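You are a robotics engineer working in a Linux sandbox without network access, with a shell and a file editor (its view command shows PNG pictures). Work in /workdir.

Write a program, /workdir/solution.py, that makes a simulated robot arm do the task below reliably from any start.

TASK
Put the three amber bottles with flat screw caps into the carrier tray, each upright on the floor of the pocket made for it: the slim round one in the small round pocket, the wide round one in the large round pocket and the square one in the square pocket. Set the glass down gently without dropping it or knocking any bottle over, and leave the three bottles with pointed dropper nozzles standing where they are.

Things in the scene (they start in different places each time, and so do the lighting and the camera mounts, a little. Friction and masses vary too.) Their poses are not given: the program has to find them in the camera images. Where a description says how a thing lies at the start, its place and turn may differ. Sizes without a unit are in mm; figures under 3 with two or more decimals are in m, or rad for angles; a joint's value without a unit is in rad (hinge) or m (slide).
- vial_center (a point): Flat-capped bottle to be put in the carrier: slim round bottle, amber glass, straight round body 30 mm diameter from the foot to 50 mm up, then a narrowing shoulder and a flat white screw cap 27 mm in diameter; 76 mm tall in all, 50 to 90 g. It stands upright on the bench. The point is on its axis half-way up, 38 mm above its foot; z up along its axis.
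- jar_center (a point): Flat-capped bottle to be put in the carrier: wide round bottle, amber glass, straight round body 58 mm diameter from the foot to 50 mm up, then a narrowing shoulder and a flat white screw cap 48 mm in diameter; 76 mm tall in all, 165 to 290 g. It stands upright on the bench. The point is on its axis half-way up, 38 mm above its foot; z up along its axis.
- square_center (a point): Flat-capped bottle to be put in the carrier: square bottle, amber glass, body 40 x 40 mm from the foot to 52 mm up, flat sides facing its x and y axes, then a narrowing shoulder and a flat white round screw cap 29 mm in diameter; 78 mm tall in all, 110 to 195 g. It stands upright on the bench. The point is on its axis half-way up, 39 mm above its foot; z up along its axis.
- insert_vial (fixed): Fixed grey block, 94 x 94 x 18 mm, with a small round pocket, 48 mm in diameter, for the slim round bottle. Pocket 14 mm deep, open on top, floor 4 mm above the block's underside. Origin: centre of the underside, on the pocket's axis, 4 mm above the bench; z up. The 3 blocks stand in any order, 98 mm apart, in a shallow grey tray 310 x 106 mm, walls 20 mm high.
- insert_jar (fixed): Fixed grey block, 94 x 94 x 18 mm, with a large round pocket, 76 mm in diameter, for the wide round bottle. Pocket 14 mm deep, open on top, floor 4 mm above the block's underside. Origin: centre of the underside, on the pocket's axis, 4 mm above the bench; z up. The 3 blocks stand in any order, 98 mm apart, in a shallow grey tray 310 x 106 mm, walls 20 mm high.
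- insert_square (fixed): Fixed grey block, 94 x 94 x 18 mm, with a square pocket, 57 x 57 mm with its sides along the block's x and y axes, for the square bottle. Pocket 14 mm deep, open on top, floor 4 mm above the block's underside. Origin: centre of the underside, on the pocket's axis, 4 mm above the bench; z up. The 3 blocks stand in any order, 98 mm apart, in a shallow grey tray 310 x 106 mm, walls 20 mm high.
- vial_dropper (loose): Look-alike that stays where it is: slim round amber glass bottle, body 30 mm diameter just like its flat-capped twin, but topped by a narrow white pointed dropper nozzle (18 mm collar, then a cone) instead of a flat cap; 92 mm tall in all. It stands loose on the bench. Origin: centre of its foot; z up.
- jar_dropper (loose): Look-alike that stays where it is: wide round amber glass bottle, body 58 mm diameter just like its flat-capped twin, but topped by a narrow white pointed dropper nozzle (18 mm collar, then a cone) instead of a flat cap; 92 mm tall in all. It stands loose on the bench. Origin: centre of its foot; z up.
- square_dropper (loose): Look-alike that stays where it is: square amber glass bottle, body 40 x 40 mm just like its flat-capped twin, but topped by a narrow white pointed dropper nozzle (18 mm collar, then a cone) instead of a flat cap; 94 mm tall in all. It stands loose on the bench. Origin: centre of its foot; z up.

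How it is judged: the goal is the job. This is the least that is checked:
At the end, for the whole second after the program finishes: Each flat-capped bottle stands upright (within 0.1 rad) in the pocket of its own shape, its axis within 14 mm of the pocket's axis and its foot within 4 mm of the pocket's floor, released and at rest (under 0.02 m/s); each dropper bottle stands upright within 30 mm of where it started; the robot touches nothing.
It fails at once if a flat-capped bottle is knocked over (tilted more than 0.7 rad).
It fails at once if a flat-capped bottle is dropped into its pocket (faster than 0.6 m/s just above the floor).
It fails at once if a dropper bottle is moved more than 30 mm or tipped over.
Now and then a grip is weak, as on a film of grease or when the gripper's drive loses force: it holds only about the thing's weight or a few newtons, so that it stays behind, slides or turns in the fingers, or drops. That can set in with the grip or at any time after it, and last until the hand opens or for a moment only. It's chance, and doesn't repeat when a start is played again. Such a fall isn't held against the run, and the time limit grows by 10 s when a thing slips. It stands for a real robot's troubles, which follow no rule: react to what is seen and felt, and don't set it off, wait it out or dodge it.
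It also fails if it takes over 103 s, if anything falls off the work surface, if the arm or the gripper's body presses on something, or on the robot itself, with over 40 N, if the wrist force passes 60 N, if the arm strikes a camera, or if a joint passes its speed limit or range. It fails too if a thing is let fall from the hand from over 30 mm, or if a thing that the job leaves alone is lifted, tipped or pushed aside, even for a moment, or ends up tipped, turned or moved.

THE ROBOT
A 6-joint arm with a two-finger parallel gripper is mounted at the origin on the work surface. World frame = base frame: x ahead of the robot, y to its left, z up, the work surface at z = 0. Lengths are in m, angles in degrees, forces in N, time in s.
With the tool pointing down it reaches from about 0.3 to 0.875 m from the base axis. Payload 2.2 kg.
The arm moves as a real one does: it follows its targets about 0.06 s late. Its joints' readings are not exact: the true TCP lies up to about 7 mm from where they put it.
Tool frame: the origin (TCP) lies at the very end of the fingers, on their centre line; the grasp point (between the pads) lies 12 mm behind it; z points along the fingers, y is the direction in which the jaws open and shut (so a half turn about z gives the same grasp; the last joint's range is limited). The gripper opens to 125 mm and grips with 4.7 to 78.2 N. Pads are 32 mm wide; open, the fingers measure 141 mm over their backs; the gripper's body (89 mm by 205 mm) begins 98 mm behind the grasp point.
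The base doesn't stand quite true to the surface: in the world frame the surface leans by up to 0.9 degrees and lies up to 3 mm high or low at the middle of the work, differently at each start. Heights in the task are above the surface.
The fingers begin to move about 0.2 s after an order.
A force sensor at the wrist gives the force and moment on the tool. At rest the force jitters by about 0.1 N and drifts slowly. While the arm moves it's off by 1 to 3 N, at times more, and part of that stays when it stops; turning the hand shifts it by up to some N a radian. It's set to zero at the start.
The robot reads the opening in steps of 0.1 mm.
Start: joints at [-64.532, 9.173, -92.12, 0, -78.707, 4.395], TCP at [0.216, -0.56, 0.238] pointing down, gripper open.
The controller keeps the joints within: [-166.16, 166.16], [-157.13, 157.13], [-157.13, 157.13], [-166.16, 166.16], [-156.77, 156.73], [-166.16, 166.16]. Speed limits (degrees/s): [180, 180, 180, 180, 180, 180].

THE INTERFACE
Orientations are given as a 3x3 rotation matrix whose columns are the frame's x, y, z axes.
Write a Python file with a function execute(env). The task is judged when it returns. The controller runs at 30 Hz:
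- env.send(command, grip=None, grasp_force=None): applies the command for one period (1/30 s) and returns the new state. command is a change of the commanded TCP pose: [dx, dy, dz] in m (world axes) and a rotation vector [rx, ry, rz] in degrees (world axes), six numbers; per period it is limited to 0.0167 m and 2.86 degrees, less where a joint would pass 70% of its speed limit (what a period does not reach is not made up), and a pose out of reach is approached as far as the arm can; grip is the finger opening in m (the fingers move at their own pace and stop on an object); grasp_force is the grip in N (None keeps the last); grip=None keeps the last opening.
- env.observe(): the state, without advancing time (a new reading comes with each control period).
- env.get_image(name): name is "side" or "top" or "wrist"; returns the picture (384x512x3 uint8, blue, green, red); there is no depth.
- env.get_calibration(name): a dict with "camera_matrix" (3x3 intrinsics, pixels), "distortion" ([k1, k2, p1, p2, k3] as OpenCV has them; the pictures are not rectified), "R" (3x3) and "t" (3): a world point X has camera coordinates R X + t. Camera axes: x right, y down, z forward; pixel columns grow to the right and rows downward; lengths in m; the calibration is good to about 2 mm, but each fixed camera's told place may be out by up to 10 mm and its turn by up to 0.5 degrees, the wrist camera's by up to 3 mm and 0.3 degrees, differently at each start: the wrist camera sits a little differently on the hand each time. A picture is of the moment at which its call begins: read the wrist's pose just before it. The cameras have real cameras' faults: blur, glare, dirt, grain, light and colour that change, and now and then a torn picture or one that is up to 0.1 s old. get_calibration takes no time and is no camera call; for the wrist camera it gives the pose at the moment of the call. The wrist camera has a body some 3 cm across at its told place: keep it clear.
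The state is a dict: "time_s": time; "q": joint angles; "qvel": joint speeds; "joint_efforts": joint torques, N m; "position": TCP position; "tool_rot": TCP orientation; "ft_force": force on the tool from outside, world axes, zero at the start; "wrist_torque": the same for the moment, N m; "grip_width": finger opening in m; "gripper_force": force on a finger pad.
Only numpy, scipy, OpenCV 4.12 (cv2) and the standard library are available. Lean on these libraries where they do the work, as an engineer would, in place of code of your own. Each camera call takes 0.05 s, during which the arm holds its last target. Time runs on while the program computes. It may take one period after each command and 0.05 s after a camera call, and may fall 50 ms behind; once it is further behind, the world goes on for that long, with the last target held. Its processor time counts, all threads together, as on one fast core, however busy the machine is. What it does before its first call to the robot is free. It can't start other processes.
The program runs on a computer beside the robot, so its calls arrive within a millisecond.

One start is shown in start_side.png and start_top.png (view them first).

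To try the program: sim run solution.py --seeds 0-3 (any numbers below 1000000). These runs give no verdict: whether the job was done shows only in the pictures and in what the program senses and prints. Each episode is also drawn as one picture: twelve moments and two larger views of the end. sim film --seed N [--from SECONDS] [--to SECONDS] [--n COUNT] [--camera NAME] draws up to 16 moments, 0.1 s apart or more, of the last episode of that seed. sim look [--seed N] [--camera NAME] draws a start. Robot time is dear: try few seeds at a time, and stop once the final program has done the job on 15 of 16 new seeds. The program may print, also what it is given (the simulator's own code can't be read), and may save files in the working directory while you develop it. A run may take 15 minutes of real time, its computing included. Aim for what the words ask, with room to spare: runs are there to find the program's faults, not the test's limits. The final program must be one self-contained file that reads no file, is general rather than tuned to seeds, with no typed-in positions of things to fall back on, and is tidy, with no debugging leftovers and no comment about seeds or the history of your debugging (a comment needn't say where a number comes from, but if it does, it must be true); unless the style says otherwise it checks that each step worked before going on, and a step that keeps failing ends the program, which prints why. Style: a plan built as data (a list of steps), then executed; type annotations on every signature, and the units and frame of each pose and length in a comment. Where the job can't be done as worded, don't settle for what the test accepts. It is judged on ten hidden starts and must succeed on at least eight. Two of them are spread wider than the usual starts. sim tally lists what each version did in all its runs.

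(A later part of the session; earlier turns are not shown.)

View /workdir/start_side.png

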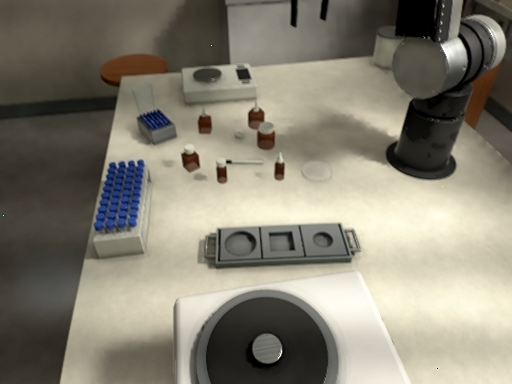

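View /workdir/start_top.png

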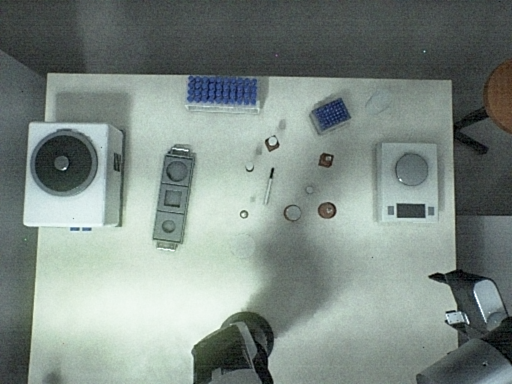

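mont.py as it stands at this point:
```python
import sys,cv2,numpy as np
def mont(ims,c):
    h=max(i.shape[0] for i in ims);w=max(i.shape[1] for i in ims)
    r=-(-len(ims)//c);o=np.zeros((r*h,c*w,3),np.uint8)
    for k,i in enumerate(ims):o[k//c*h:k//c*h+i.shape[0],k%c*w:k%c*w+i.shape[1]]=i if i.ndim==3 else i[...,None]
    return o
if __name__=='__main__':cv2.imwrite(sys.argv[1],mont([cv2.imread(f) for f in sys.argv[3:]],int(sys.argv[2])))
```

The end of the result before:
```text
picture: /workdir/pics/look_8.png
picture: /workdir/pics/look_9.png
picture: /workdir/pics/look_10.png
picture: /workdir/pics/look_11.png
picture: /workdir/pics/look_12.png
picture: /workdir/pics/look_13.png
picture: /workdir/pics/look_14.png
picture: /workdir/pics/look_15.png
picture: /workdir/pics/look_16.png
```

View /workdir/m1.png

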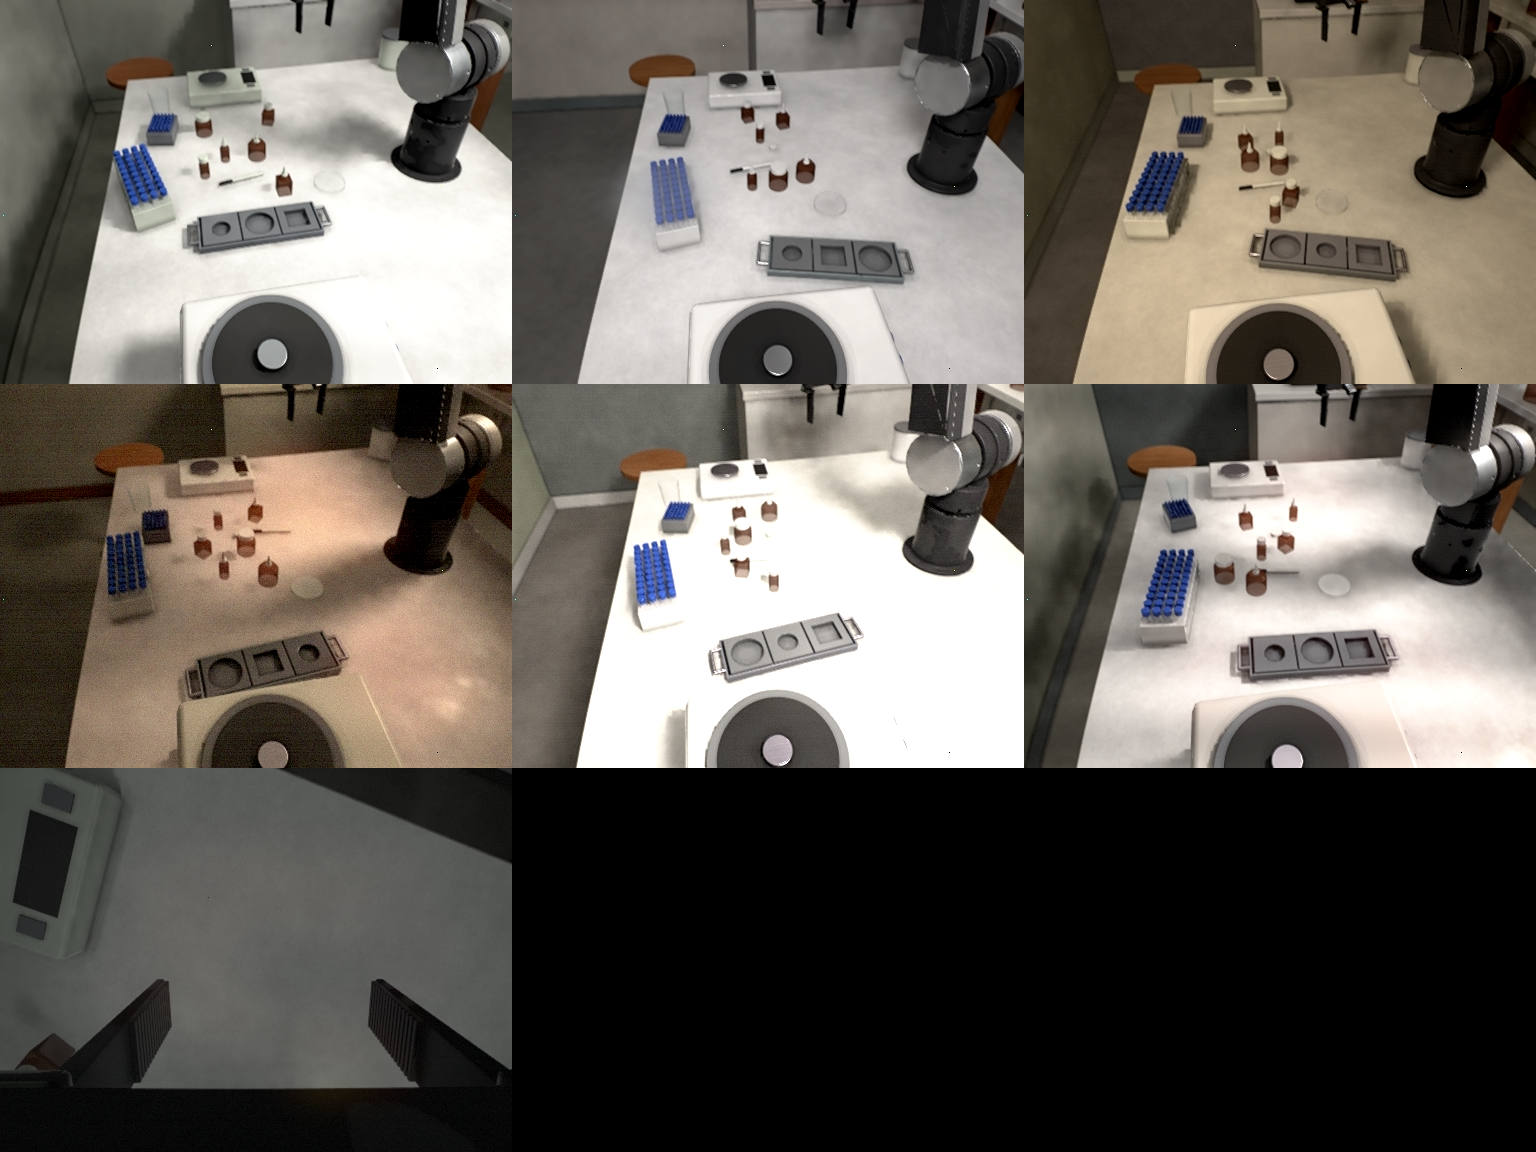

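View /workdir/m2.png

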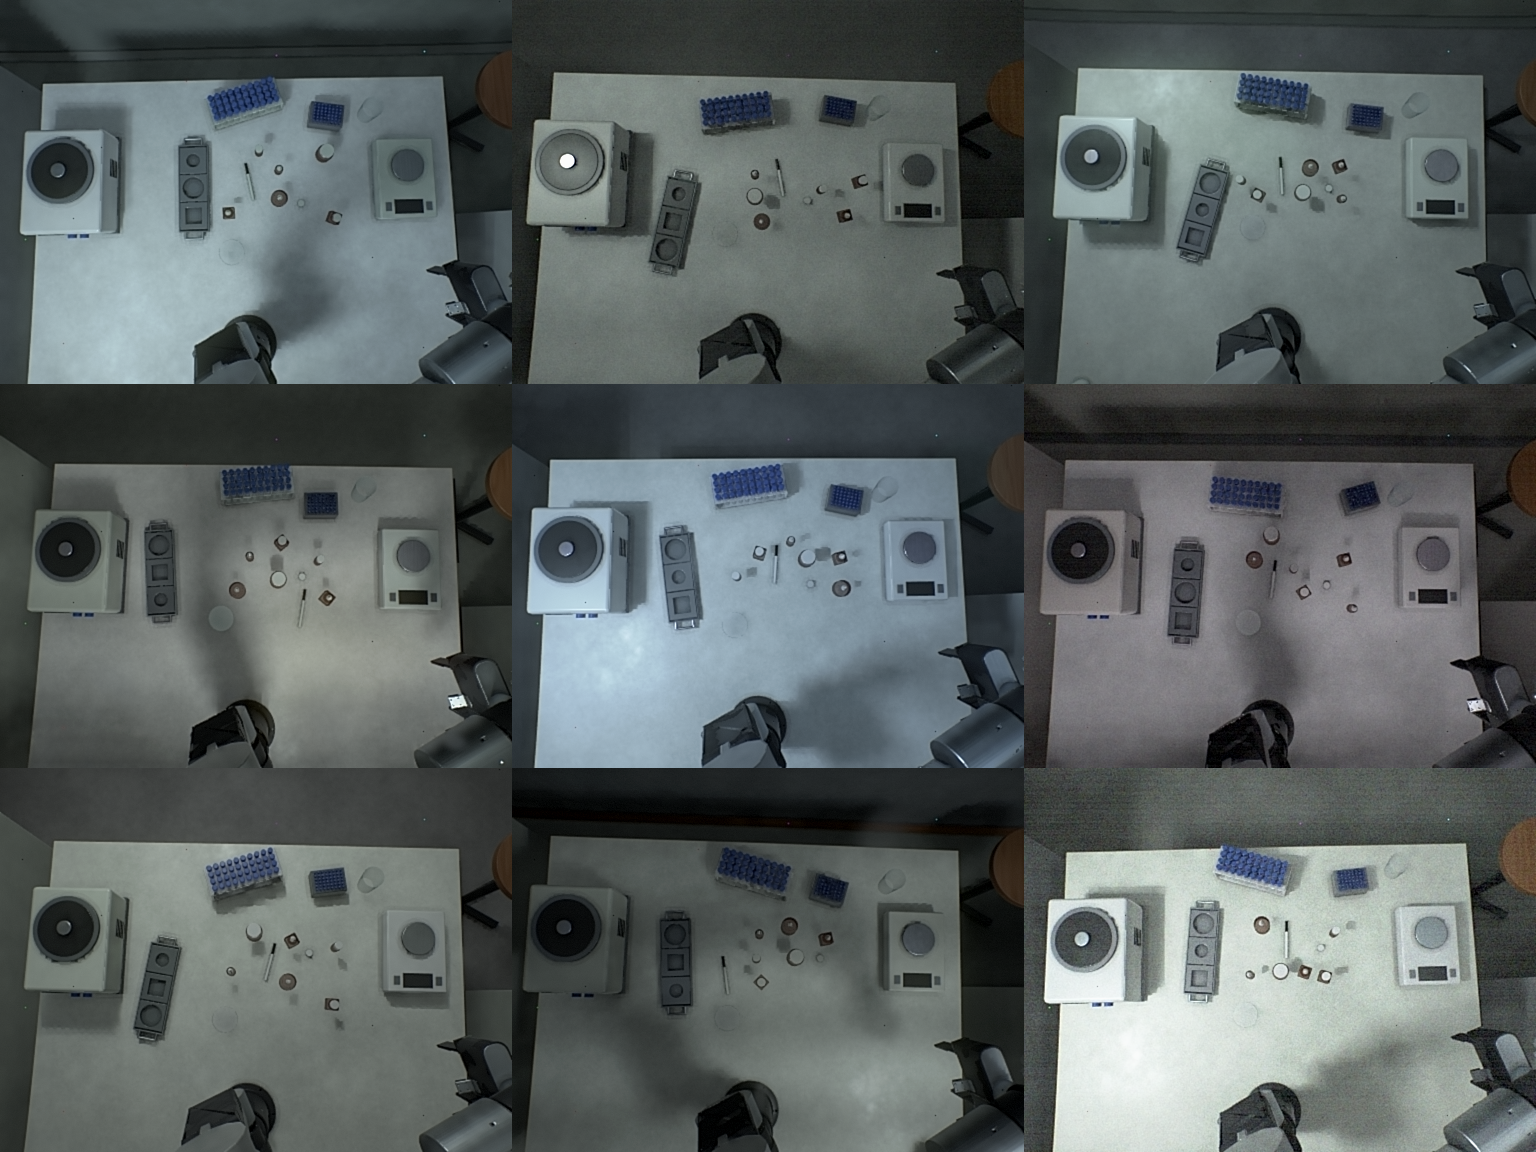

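```bash
cd /workdir; cat > p0.py <<E
import numpy as np
np.set_printoptions(precision=4,suppress=True)
def execute(env):
    s=env.observe();print(s)
    for n in ("side","top","wrist"):
        c=env.get_calibration(n);print(n,c);R=np.array(c['R']);t=np.array(c['t']);print('pos',-R.T@t)
    T=np.array(s['tool_rot']);print(T.T@(-R.T@t-s['position']));print(T.T@R.T)
    print([a for a in dir(env) if a[0]!='_'])
E
sim run p0.py --seeds 0
```

```text
seed 0: ran (1.3 s)
  peaks (forces smoothed over 0.04 s; joint_speed as a share of its limit): {'wrist_N': 0.15, 'joint_speed': 0.0}
  printed:
    {'time_s': 0.0, 'q': array([-64.5263,   9.535 , -92.1248,   0.1438, -78.7308,   4.3944]), 'qvel': array([ 0.1168, -0.0436, -0.0924,  0.0081, -0.064 , -0.008 ]), 'joint_efforts': array([ -0.1939, -39.4328,  34.0725,  -1.8868,   0.0526,   0.0024]), 'position': array([ 0.2163, -0.5586,  0.2345]), 'tool_rot': array([[ 0.3592, -0.9333, -0.0007],
           [-0.9332, -0.3592,  0.0072],
           [-0.007 , -0.0019, -1.    ]]), 'ft_force': array([0., 0., 0.]), 'wrist_torque': array([-0.0001, -0.0011,  0.0007]), 'gripper_force': 0.0, 'grip_width': 0.12500799999999998}
    side {'camera_matrix': array([[393.92,   0.  , 254.78],
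           [  0.  , 393.92, 160.3 ],
           [  0.  ,   0.  ,   1.  ]]), 'distortion': array([ 0.16, -0.22,  0.  ,  0.  ,  0.  ]), 'R': array([[-0.9911,  0.1317,  0.0215],
           [ 0.0642,  0.6123, -0.788 ],
           [-0.1169, -0.7796, -0.6153]]), 't': array([0.5213, 0.0341, 1.2028])}
    pos [0.6551 0.8482 0.7558]
    top {'camera_matrix': array([[341.2693,   0.    , 255.5   ],
           [  0.    , 341.2693, 191.5   ],
           [  0.    ,   0.    ,   1.    ]]), 'distortion': array([-0.05,  0.06,  0.  ,  0.  ,  0.  ]), 'R': array([[-0.0102, -0.9999, -0.0066],
           [-0.9959,  0.0107, -0.0901],
           [ 0.0901,  0.0056, -0.9959]]), 't': array([-0.0385,  0.5262,  1.1529])}
    pos [ 0.4197 -0.0506  1.1954]
    wrist {'camera_matrix': array([[346.2827,   0.    , 255.5   ],
           [  0.    , 347.2   , 191.5   ],
           [  0.    ,   0.    ,   1.    ]]), 'distortion': array([-0.0665,  0.06  ,  0.    ,  0.    ,  0.    ]), 'R': array([[-0.9335, -0.3586, -0.0008],
           [-0.3481,  0.9057,  0.242 ],
           [-0.086 ,  0.2262, -0.9703]]), 't': array([0.0116, 0.5516, 0.5902])}
    pos [ 0.2536 -0.6289  0.4392]
    [ 0.0775 -0.0099 -0.2052]
    [[-0.0007 -0.9719 -0.2352]
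     [ 1.     -0.0009  0.0009]
     [-0.0011 -0.2352  0.9719]]
    ['MotionError', 'get_calibration', 'get_image', 'observe', 'send']
1 run
```

```bash
cd /workdir; mkdir -p data; cat > p1.py <<E
import numpy as np,pickle,glob
from scipy.spatial.transform import Rotation as Rot
np.set_printoptions(precision=4,suppress=True)
def down(yaw):
    c,s=np.cos(np.radians(yaw)),np.sin(np.radians(yaw));return np.array([[c,s,0],[s,-c,0],[0,0,-1.]])
def execute(env):
    V=[];L=[]
    def snap(n):
        s=env.observe();c=env.get_calibration(n);V.append((n,c,env.get_image(n),s))
        if n=='wrist':
            T=s['tool_rot'];print(s['time_s'],s['position'],s['q'],T.T@(-c['R'].T@c['t']-s['position']),s['ft_force'])
    def move(p,yaw,grip=None):
        s=env.observe();d=np.array(p)-s['position'];r=Rot.from_matrix(down(yaw)@s['tool_rot'].T).as_rotvec(degrees=True)
        n=int(30*max(np.linalg.norm(d)/0.2,np.linalg.norm(r)/42,0.5));u=np.linspace(0,1,n+1);u=np.diff(u**3*(10-15*u+6*u*u))
        for k in u:L.append(env.send(np.r_[d*k,r*k],grip))
        for k in range(9):L.append(env.send(np.zeros(6)))
    for k in range(3):snap('side');snap('top')
    for p,y,g in [((.45,-.27,.22),0,None),((.45,-.12,.22),0,None),((.45,.03,.22),0,None),((.45,.2,.2),0,None),((.5,.12,.2),60,None),((.5,-.1,.14),60,.06)]:
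        move(p,y,g);snap('wrist');snap('wrist')
    snap('side');snap('top')
    pickle.dump((V,L),open('data/a%d.pkl'%len(glob.glob('data/a*')),'wb'))
E
sim run p1.py --seeds 0; sim run p1.py --seeds 4 | head -3;  sim run p1.py --seeds 9 | head -3; ls data; python3 -c "
import pickle,cv2
from mont import mont
ims=[]
for k in range(3):
    V,L=pickle.load(open(f'data/a{k}.pkl','rb'));w=[v[2] for v in V if v[0]=='wrist'][::2];ims+=[w[i] for i in (0,1,3,5)]
cv2.imwrite('m1.png',mont(ims,4))"
```

View /workdir/m1.png

```text
seed 0: ran (10.77 s)
  peaks (forces smoothed over 0.04 s; joint_speed as a share of its limit): {'wrist_N': 2.93, 'joint_speed': 0.52}
  printed:
    2.4333 [ 0.4493 -0.2712  0.224 ] [ -26.1429   -1.3342 -104.7317    0.0716  -76.2025  -26.1888] [ 0.0775 -0.0099 -0.2052] [-1.2525 -0.4043 -0.2445]
    2.4833 [ 0.4494 -0.2712  0.2239] [ -26.1447   -1.3307 -104.7293    0.0703  -76.2014  -26.1888] [ 0.0775 -0.0099 -0.2052] [-1.2941 -0.5089 -0.1795]
    3.5667 [ 0.4507 -0.1202  0.2204] [  -9.3075   -9.4653 -112.6615    0.0353  -76.7115   -9.2684] [ 0.0775 -0.0099 -0.2052] [-1.0586 -0.4954  0.07  ]
    3.6167 [ 0.4505 -0.1202  0.2203] [  -9.3176   -9.4596 -112.6707    0.0368  -76.7182   -9.2679] [ 0.0775 -0.0099 -0.2052] [-1.1569 -0.3282 -0.1188]
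    4.7 [0.4494 0.0296 0.2196] [   9.6555  -11.6823 -114.6731   -0.0339  -77.0946    9.6635] [ 0.0775 -0.0099 -0.2052] [-1.1721 -0.4596  0.0217]
    4.75 [0.4495 0.0296 0.2196] [   9.6543  -11.6791 -114.6627   -0.0335  -77.0939    9.6635] [ 0.0775 -0.0099 -0.2052] [-1.0908 -0.5483  0.1194]
    5.9333 [0.4501 0.2005 0.2001] [  29.3345   -4.6983 -110.5522    0.0444  -74.1402   29.307 ] [ 0.0775 -0.0099 -0.2052] [-0.9367 -0.249   0.0439]
    5.9833 [0.4501 0.2005 0.2002] [  29.3267   -4.7016 -110.5544    0.0432  -74.1366   29.3072] [ 0.0775 -0.0099 -0.2052] [-1.0476 -0.4602 -0.0203]
    7.7333 [0.5    0.1197 0.2   ] [  18.5916   -1.6156 -107.622    -0.0095  -73.9614  -41.4093] [ 0.0775 -0.0099 -0.2052] [-0.9781 -1.0822  0.1288]
    7.7833 [0.5    0.1197 0.2   ] [  18.5935   -1.6109 -107.6199   -0.008   -73.9616  -41.4098] [ 0.0775 -0.0099 -0.2052] [-0.9692 -1.057  -0.1407]
    9.2667 [ 0.5    -0.0996  0.14  ] [  -6.0902    0.7827 -111.9305   -0.014   -67.284   -66.1475] [ 0.0775 -0.0099 -0.2052] [-0.9807 -1.3085  0.1986]
    9.3167 [ 0.4999 -0.0996  0.1399] [  -6.0836    0.7871 -111.9366   -0.0111  -67.2852  -66.1476] [ 0.0775 -0.0099 -0.2052] [-1.1416 -1.2329 -0.1054]
seed 0 drawn, picture: /workdir/pics/film_2_0.png
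1 run
seed 4: ran (10.77 s)
  peaks (forces smoothed over 0.04 s; joint_speed as a share of its limit): {'wrist_N': 2.91, 'joint_speed': 0.52}
  printed:
seed 9: ran (10.8 s)
  peaks (forces smoothed over 0.04 s; joint_speed as a share of its limit): {'wrist_N': 2.81, 'joint_speed': 0.52}
  printed:
a0.pkl
a1.pkl
a2.pkl
```

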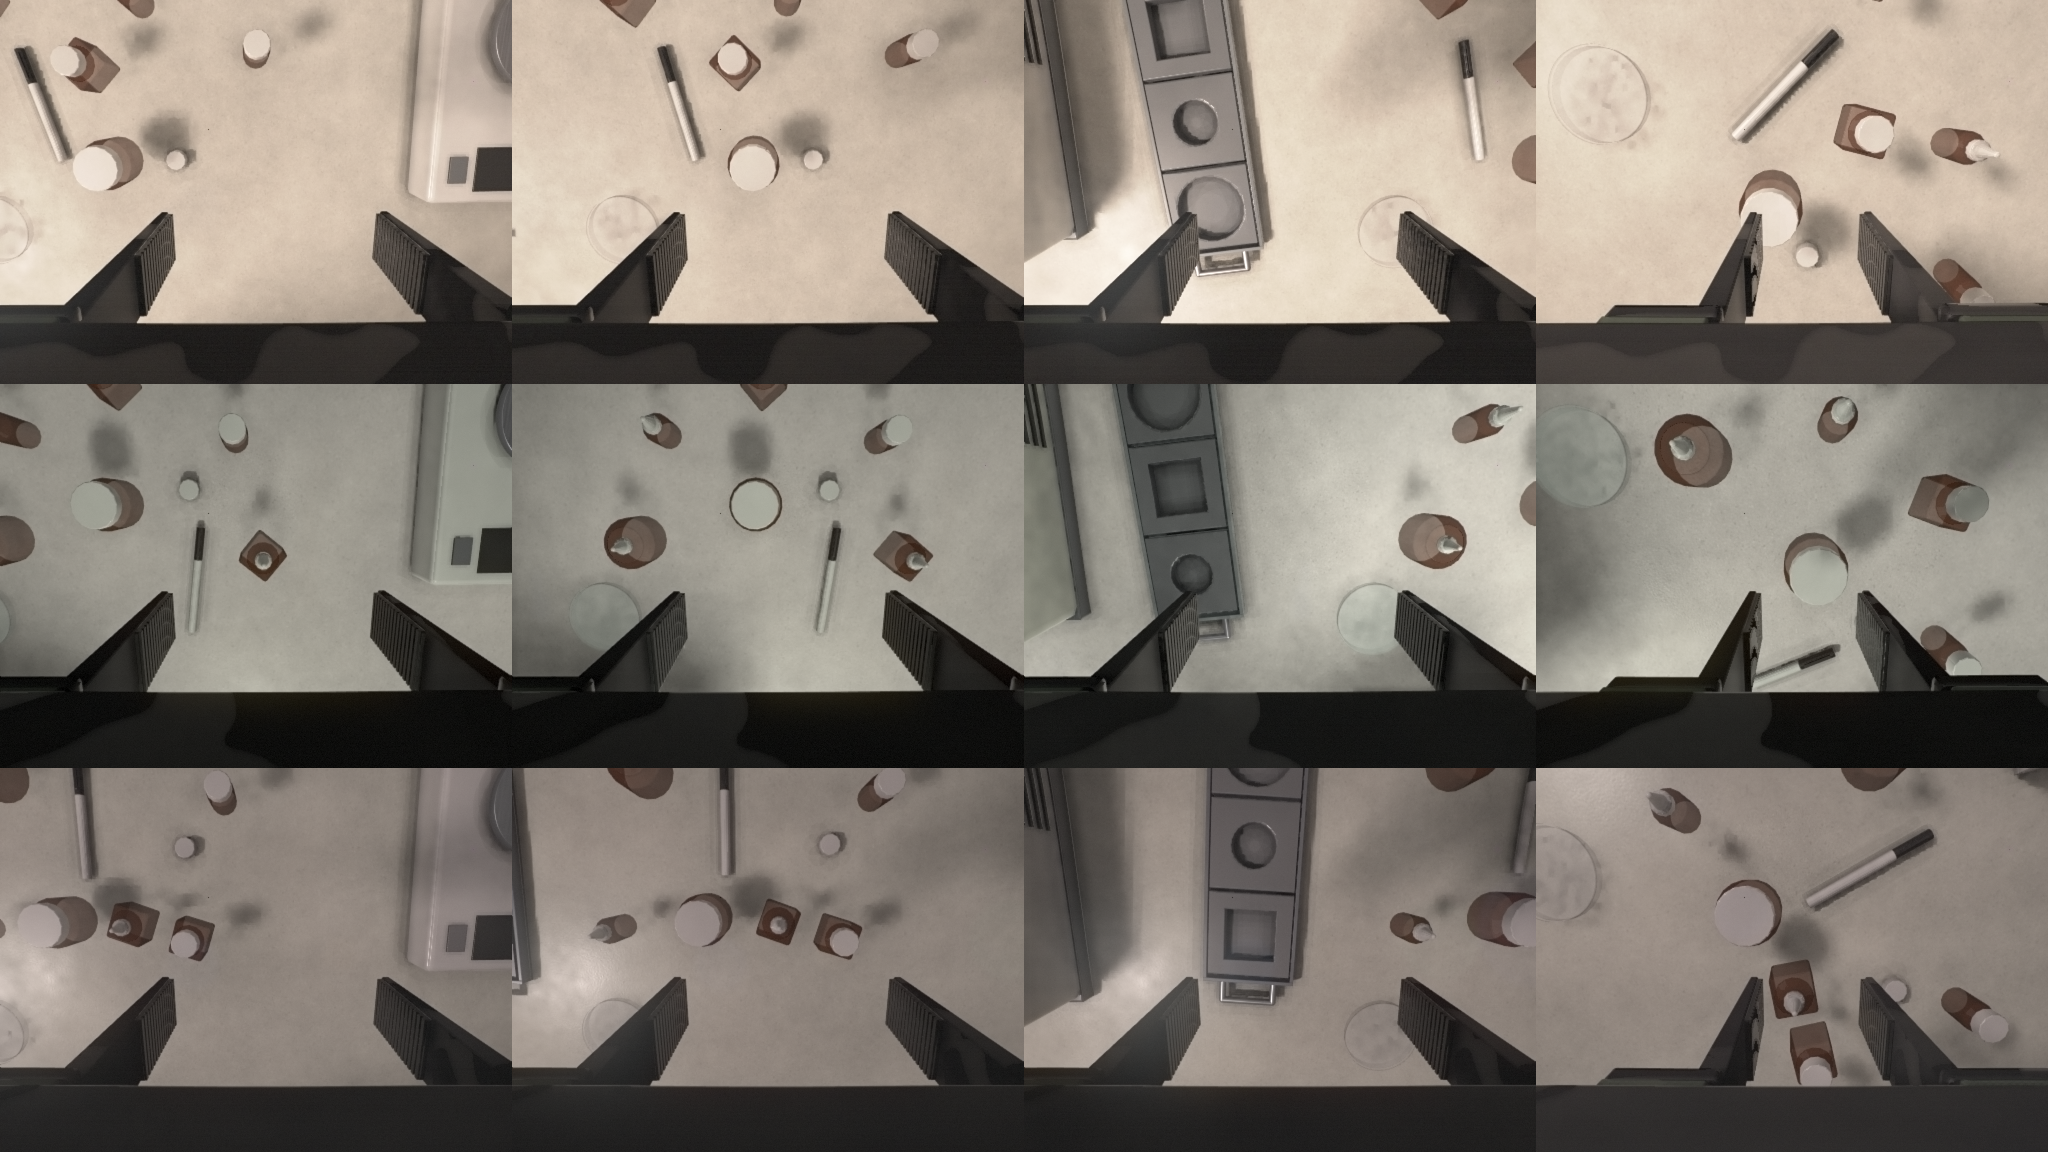

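```bash
cd /workdir; cat > t1.py <<E
import pickle,cv2,numpy as np
from mont import mont
def amber(im):
    f=np.log(cv2.GaussianBlur(im.astype(np.float32),(0,0),0.8)+8)
    a=f[...,2]-0.5*(f[...,1]+f[...,0])
    u=np.clip(a*200+100,0,255).astype(np.uint8)
    return a-(cv2.medianBlur(u,121).astype(np.float32)-100)/200
ims=[]
for k in range(3):
    V,L=pickle.load(open(f'data/a{k}.pkl','rb'))
    for i in (0,1,8,16):ims.append(cv2.applyColorMap(np.clip(amber(V[i][2])*400,0,255).astype(np.uint8),cv2.COLORMAP_JET))
cv2.imwrite('m1.png',mont(ims,4))
V,L=pickle.load(open(f'data/a1.pkl','rb'));V0,L=pickle.load(open(f'data/a0.pkl','rb'))
cv2.imwrite('m2.png',mont([cv2.resize(i,None,fx=2,fy=2,interpolation=cv2.INTER_CUBIC) for i in (V[8][2],V[16][2],V0[18][2],V0[6][2])],2))
E
python3 t1.py
```

View /workdir/m1.png

View /workdir/m2.png

View /workdir/pics/film_2_0.png

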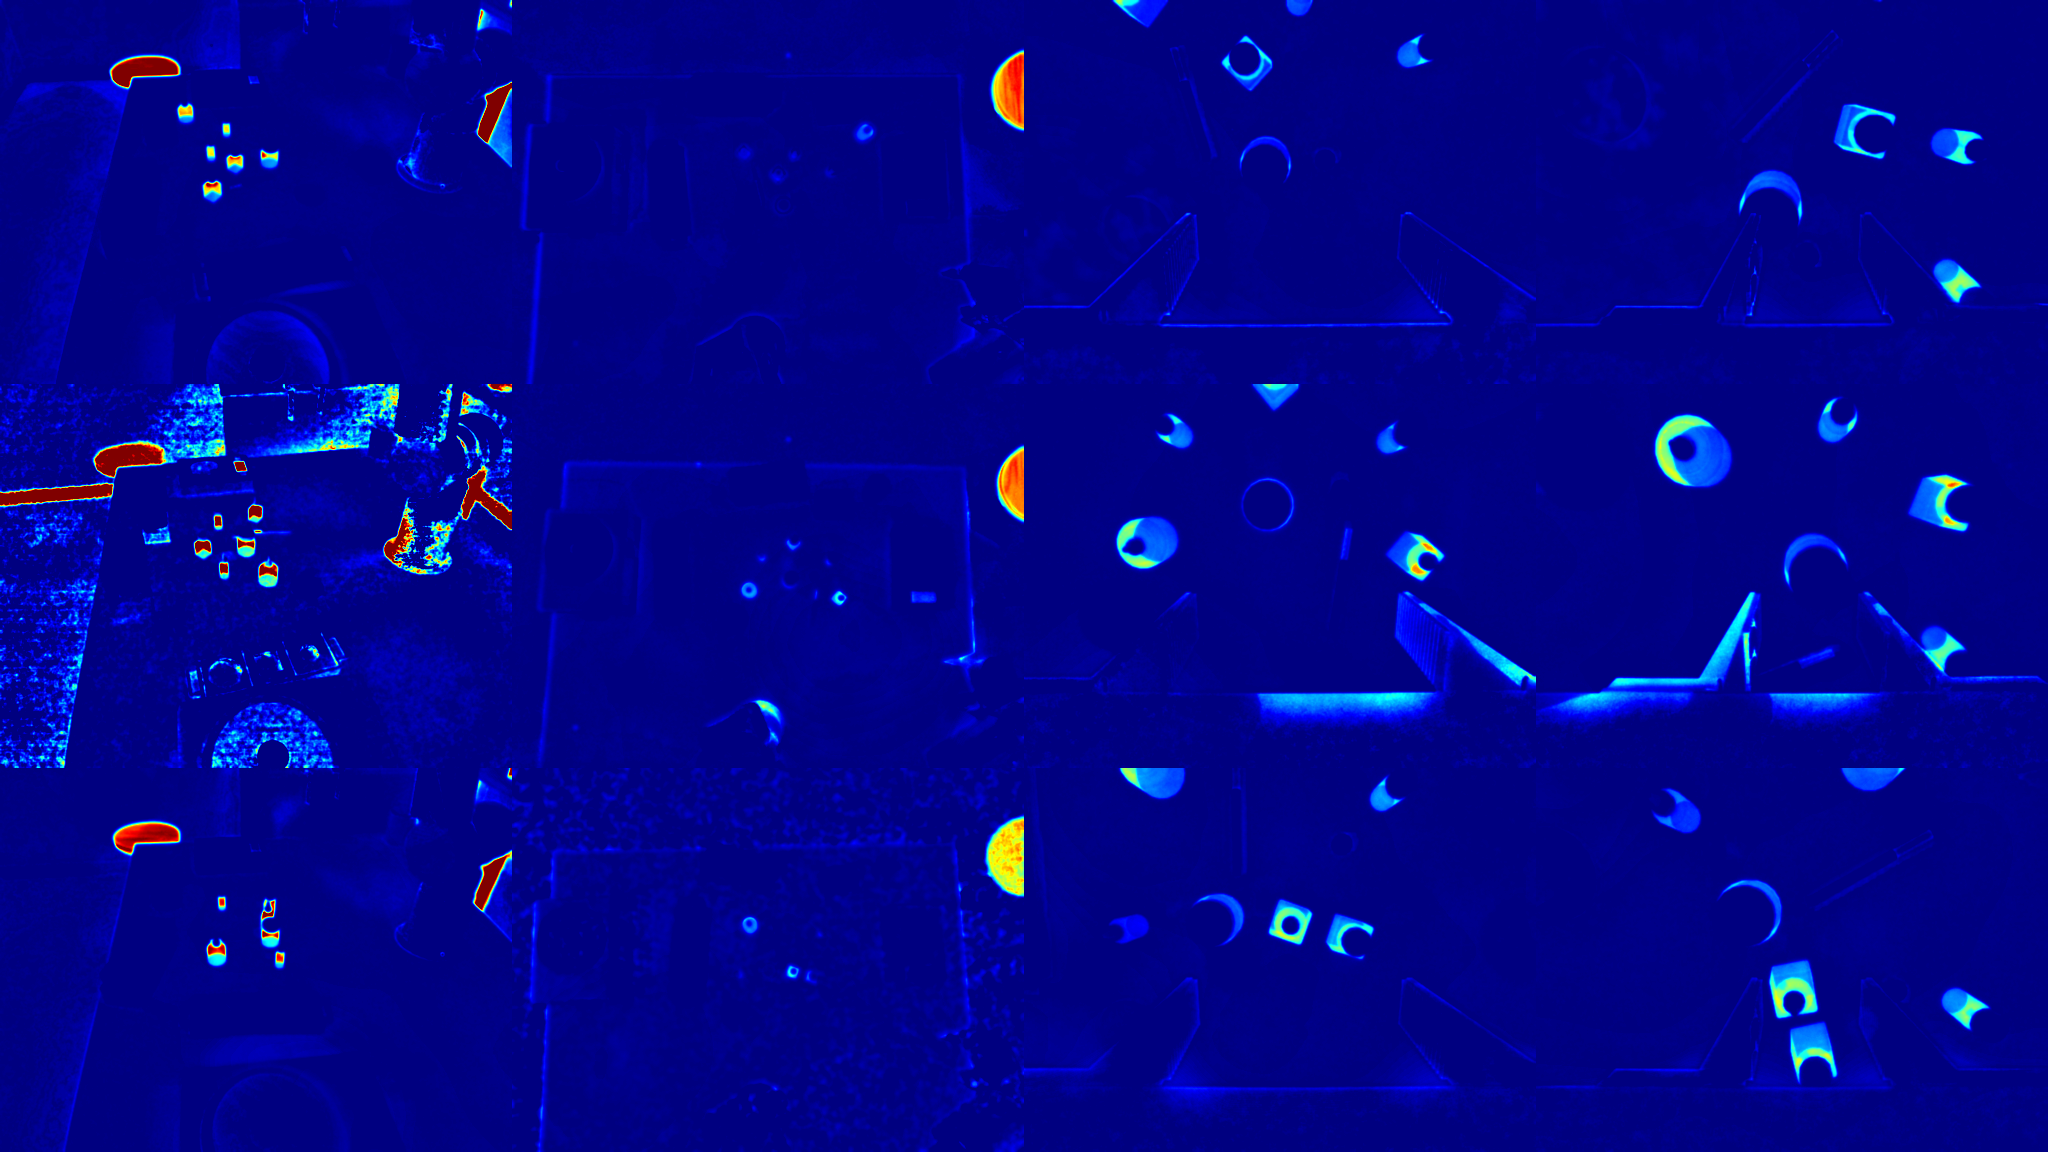

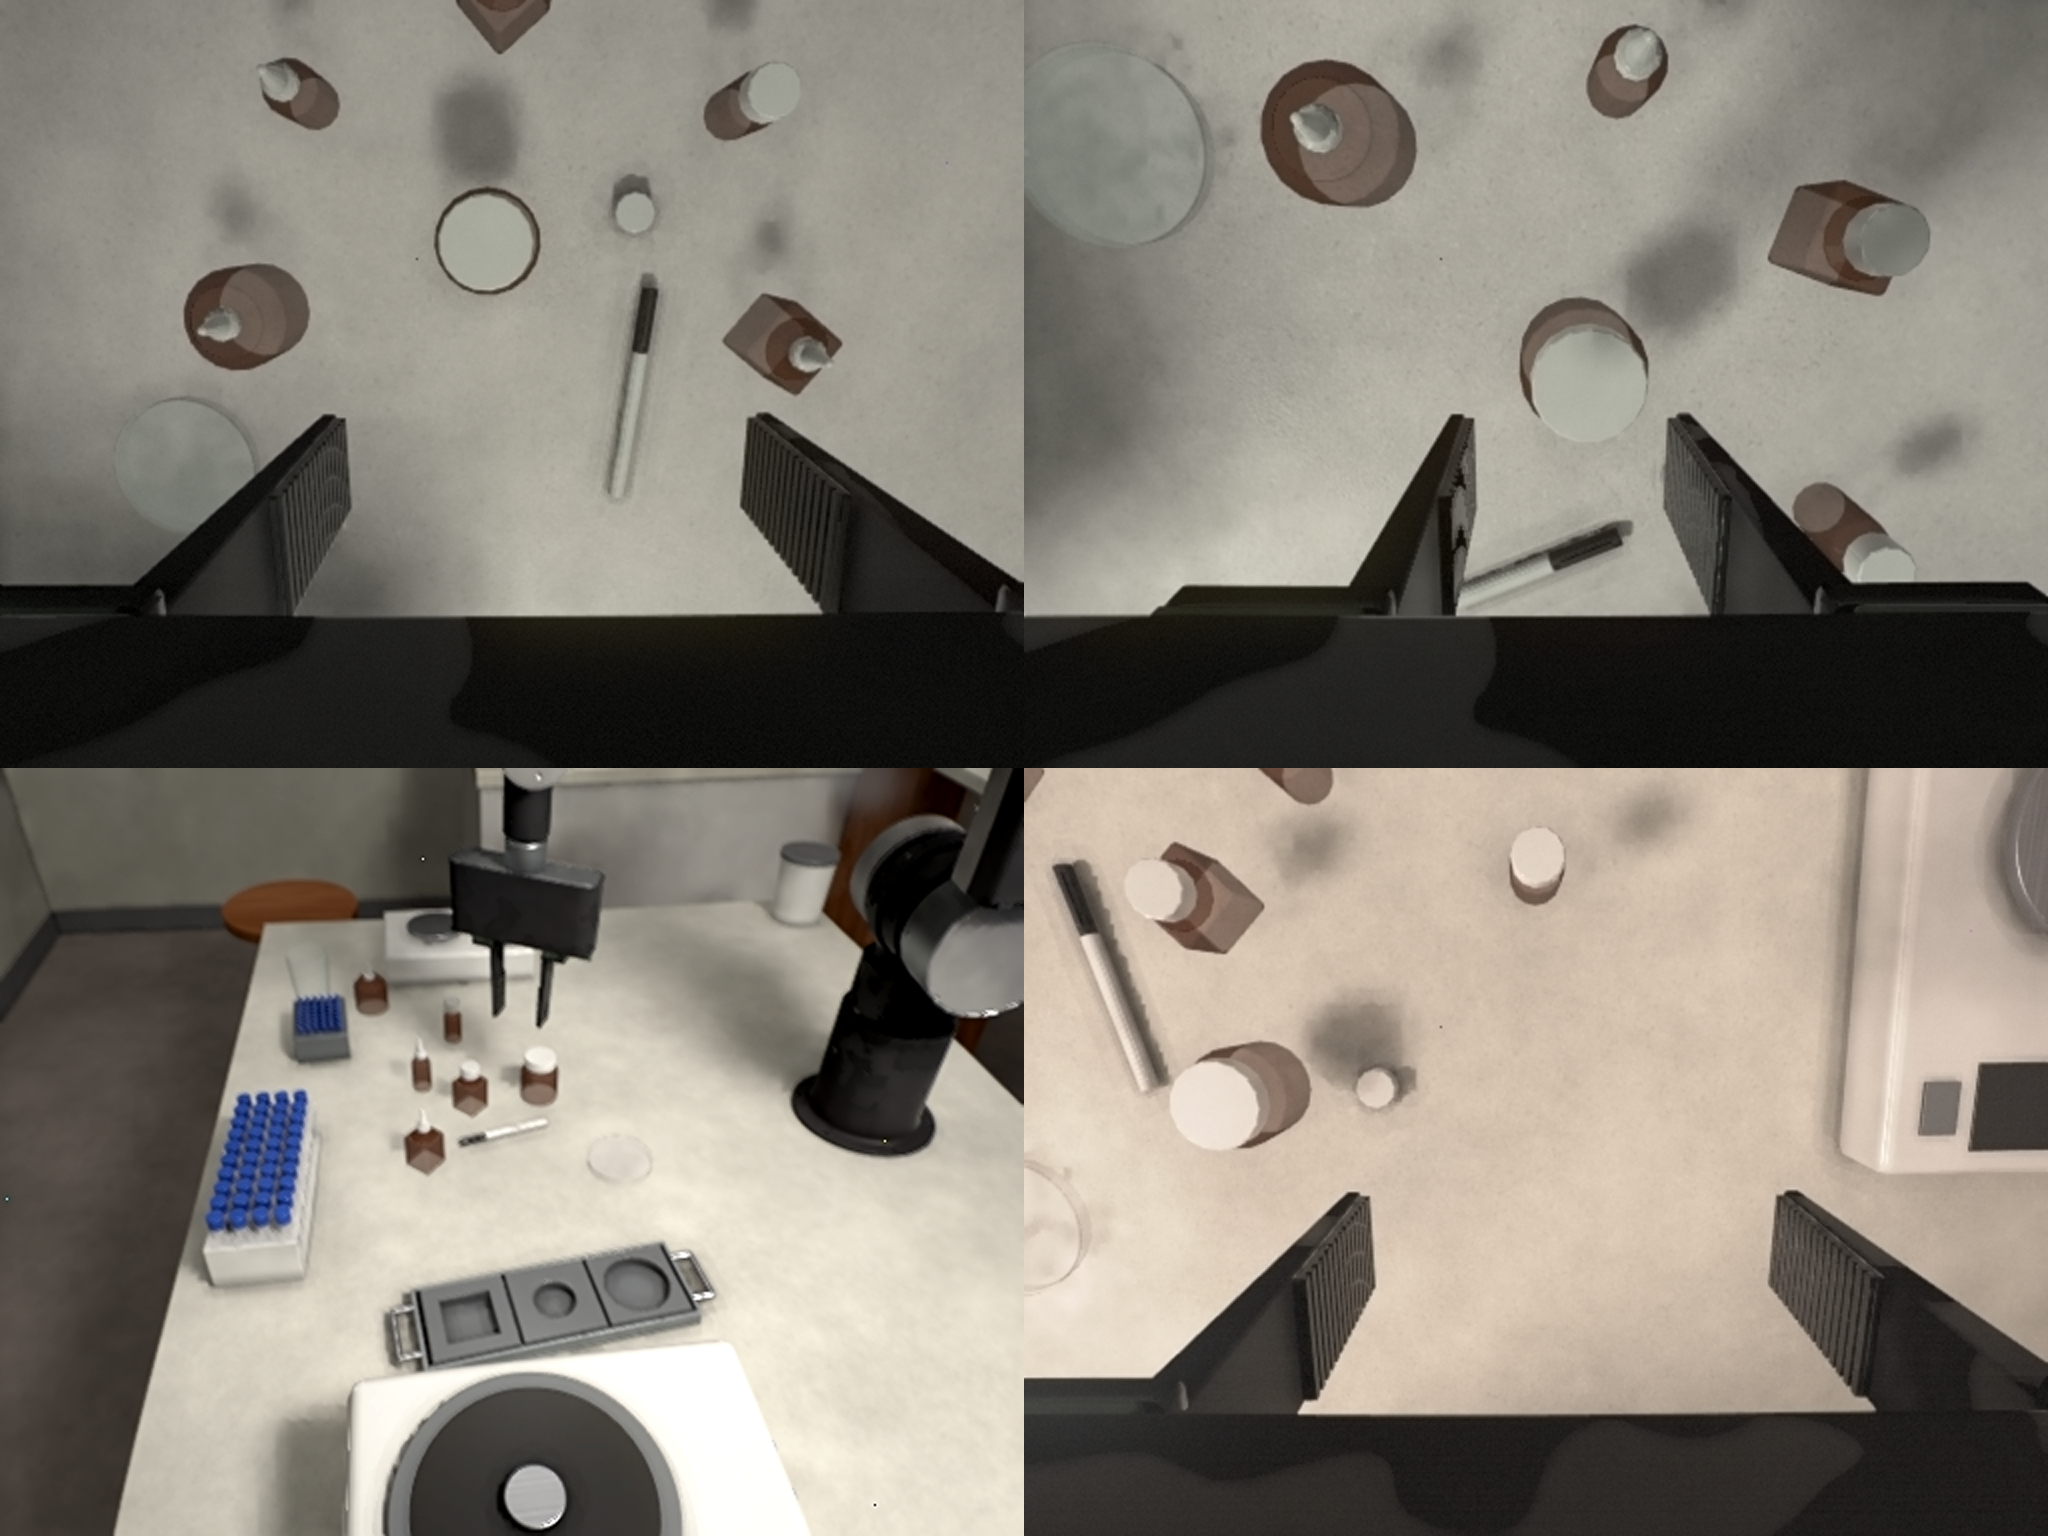

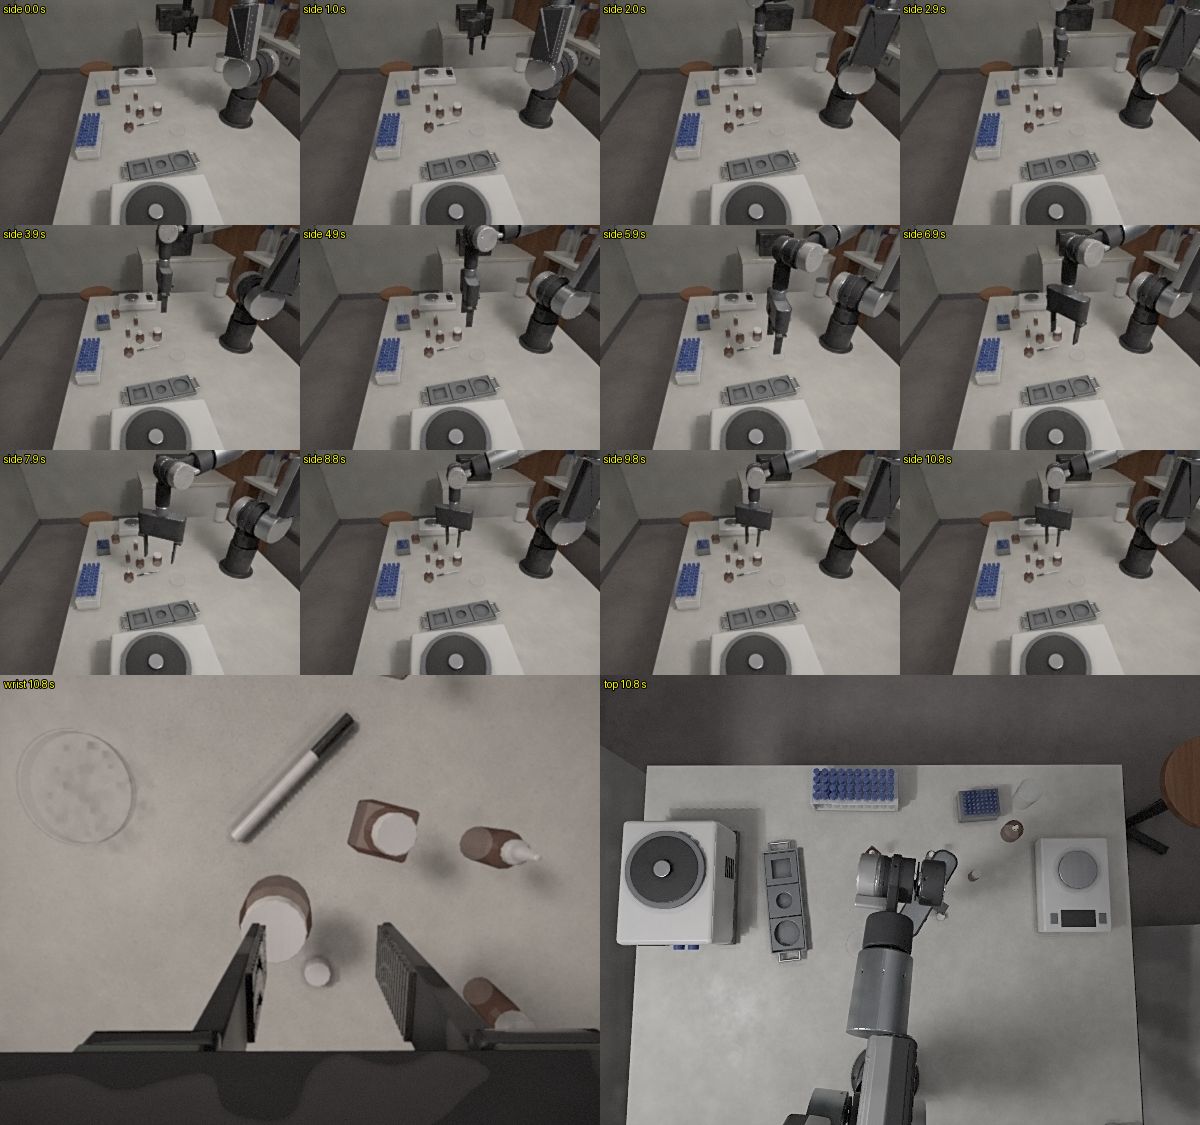

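```bash
cd /workdir; cat > t2.py <<E
import pickle,cv2,numpy as np
from mont import mont
V,L=pickle.load(open(f'data/a0.pkl','rb'))
def rect(v,z):
    c=v[1];x,y=np.meshgrid(np.arange(.95,.25,-.002),np.arange(.7,-.6,-.002),indexing='ij')
    P=np.stack([x,y,0*x+z],-1).reshape(-1,3)
    uv=cv2.projectPoints(P,cv2.Rodrigues(c['R'])[0],c['t'],c['camera_matrix'],c['distortion'])[0].reshape(*x.shape,2).astype(np.float32)
    g=cv2.cvtColor(cv2.remap(v[2],uv,None,1),cv2.COLOR_BGR2GRAY);return np.clip(g*(190/np.median(g)),0,255).astype(np.uint8)
ims=[]
for z in (0.02,.06,.09,.12,.15,.18,.21,.24,.27):
    a,b=rect(V[0],z),rect(V[1],z);i=np.dstack([a,b,b]).copy();cv2.putText(i,str(z),(300,330),0,.7,(0,0,255),2);ims.append(i)
cv2.imwrite('m1.png',mont(ims,3))
np.set_printoptions(precision=4,suppress=True,linewidth=150)
for s in L[-45::2]:print(s['time_s'],s['position'],s['ft_force'],s['grip_width'])
for k in range(3):
    V,L=pickle.load(open(f'data/a{k}.pkl','rb'));n,c,i,s=V[8];print(c['camera_matrix'].ravel(),c['distortion'],s['tool_rot'].T@(-c['R'].T@c['t']-s['position']),V[0][3]['q'])
E
python3 t2.py
```

View /workdir/m1.png

```text
7.7 [0.5    0.1196 0.2   ] [-0.9951 -1.2591  0.0089] 0.12500799999999998
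7.8667 [0.5001 0.1197 0.2   ] [-0.9804 -1.1794  0.0482] 0.12500799999999998
7.9333 [0.5001 0.1197 0.1999] [-1.1093 -1.0393  0.065 ] 0.12500799999999998
8.0 [0.5006 0.1195 0.1999] [-1.6897  0.2769  0.1945] 0.12500799999999998
8.0667 [0.5017 0.1156 0.1994] [-0.7413  1.0074  0.9459] 0.121888
8.1333 [0.5015 0.107  0.1968] [-1.2751  0.5301  0.56  ] 0.10795199999999999
8.2 [0.5009 0.0935 0.1928] [-1.8749  0.5624  0.5138] 0.09068799999999999
8.2667 [0.5008 0.0762 0.1881] [-0.6933  0.2406  0.199 ] 0.07259199999999999
8.3333 [0.5009 0.0554 0.1826] [-0.8297 -1.4701  0.9564] 0.06312799999999999
8.4 [0.5008 0.0321 0.1764] [-0.8167 -0.9375  0.8693] 0.060736
8.4667 [0.5007 0.0076 0.1703] [-2.1696 -1.4561  0.2082] 0.060216
8.5333 [ 0.5009 -0.0168  0.164 ] [-0.9164 -1.0515 -0.4264] 0.060008
8.6 [ 0.5006 -0.0398  0.1576] [-0.7964 -2.6801 -0.6606] 0.060008
8.6667 [ 0.5003 -0.0601  0.1519] [-0.9531 -3.2224 -0.9971] 0.060008
8.7333 [ 0.4999 -0.0767  0.147 ] [ 0.0283 -2.6799  0.5259] 0.060008
8.8 [ 0.4984 -0.0889  0.1425] [-0.948  -2.5941 -0.8766] 0.060008
8.8667 [ 0.4978 -0.0966  0.1398] [-1.7405 -2.847  -1.196 ] 0.060008
8.9333 [ 0.4986 -0.1     0.1392] [-1.5381 -2.305  -0.206 ] 0.060008
9.0 [ 0.4994 -0.1003  0.1396] [-1.0926 -1.7424  0.2528] 0.060008
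9.0667 [ 0.4999 -0.1001  0.1401] [-1.1231 -1.4469  0.2736] 0.060008
9.1333 [ 0.4998 -0.0999  0.1399] [-1.2054 -1.3652  0.0324] 0.060008
9.2 [ 0.4999 -0.0997  0.14  ] [-1.0518 -1.3338 -0.0397] 0.060008
9.2667 [ 0.5    -0.0996  0.14  ] [-0.9807 -1.3085  0.1986] 0.060008
[346.2827   0.     255.5      0.     347.2    191.5      0.       0.       1.    ] [-0.0665  0.06    0.      0.      0.    ] [ 0.0775 -0.0099 -0.2052] [-64.5263   9.535  -92.1248   0.1438 -78.7308   4.3944]
[346.2827   0.     255.5      0.     347.2    191.5      0.       0.       1.    ] [-0.0665  0.06    0.      0.      0.    ] [ 0.0775 -0.0099 -0.2052] [-64.5348   9.1741 -92.1253   0.1387 -78.7097   4.3944]
[346.2827   0.     255.5      0.     347.2    191.5      0.       0.       1.    ] [-0.0665  0.06    0.      0.      0.    ] [ 0.0775 -0.0099 -0.2052] [-64.5372   9.1747 -92.7119   0.1328 -78.6959   4.3945]
```

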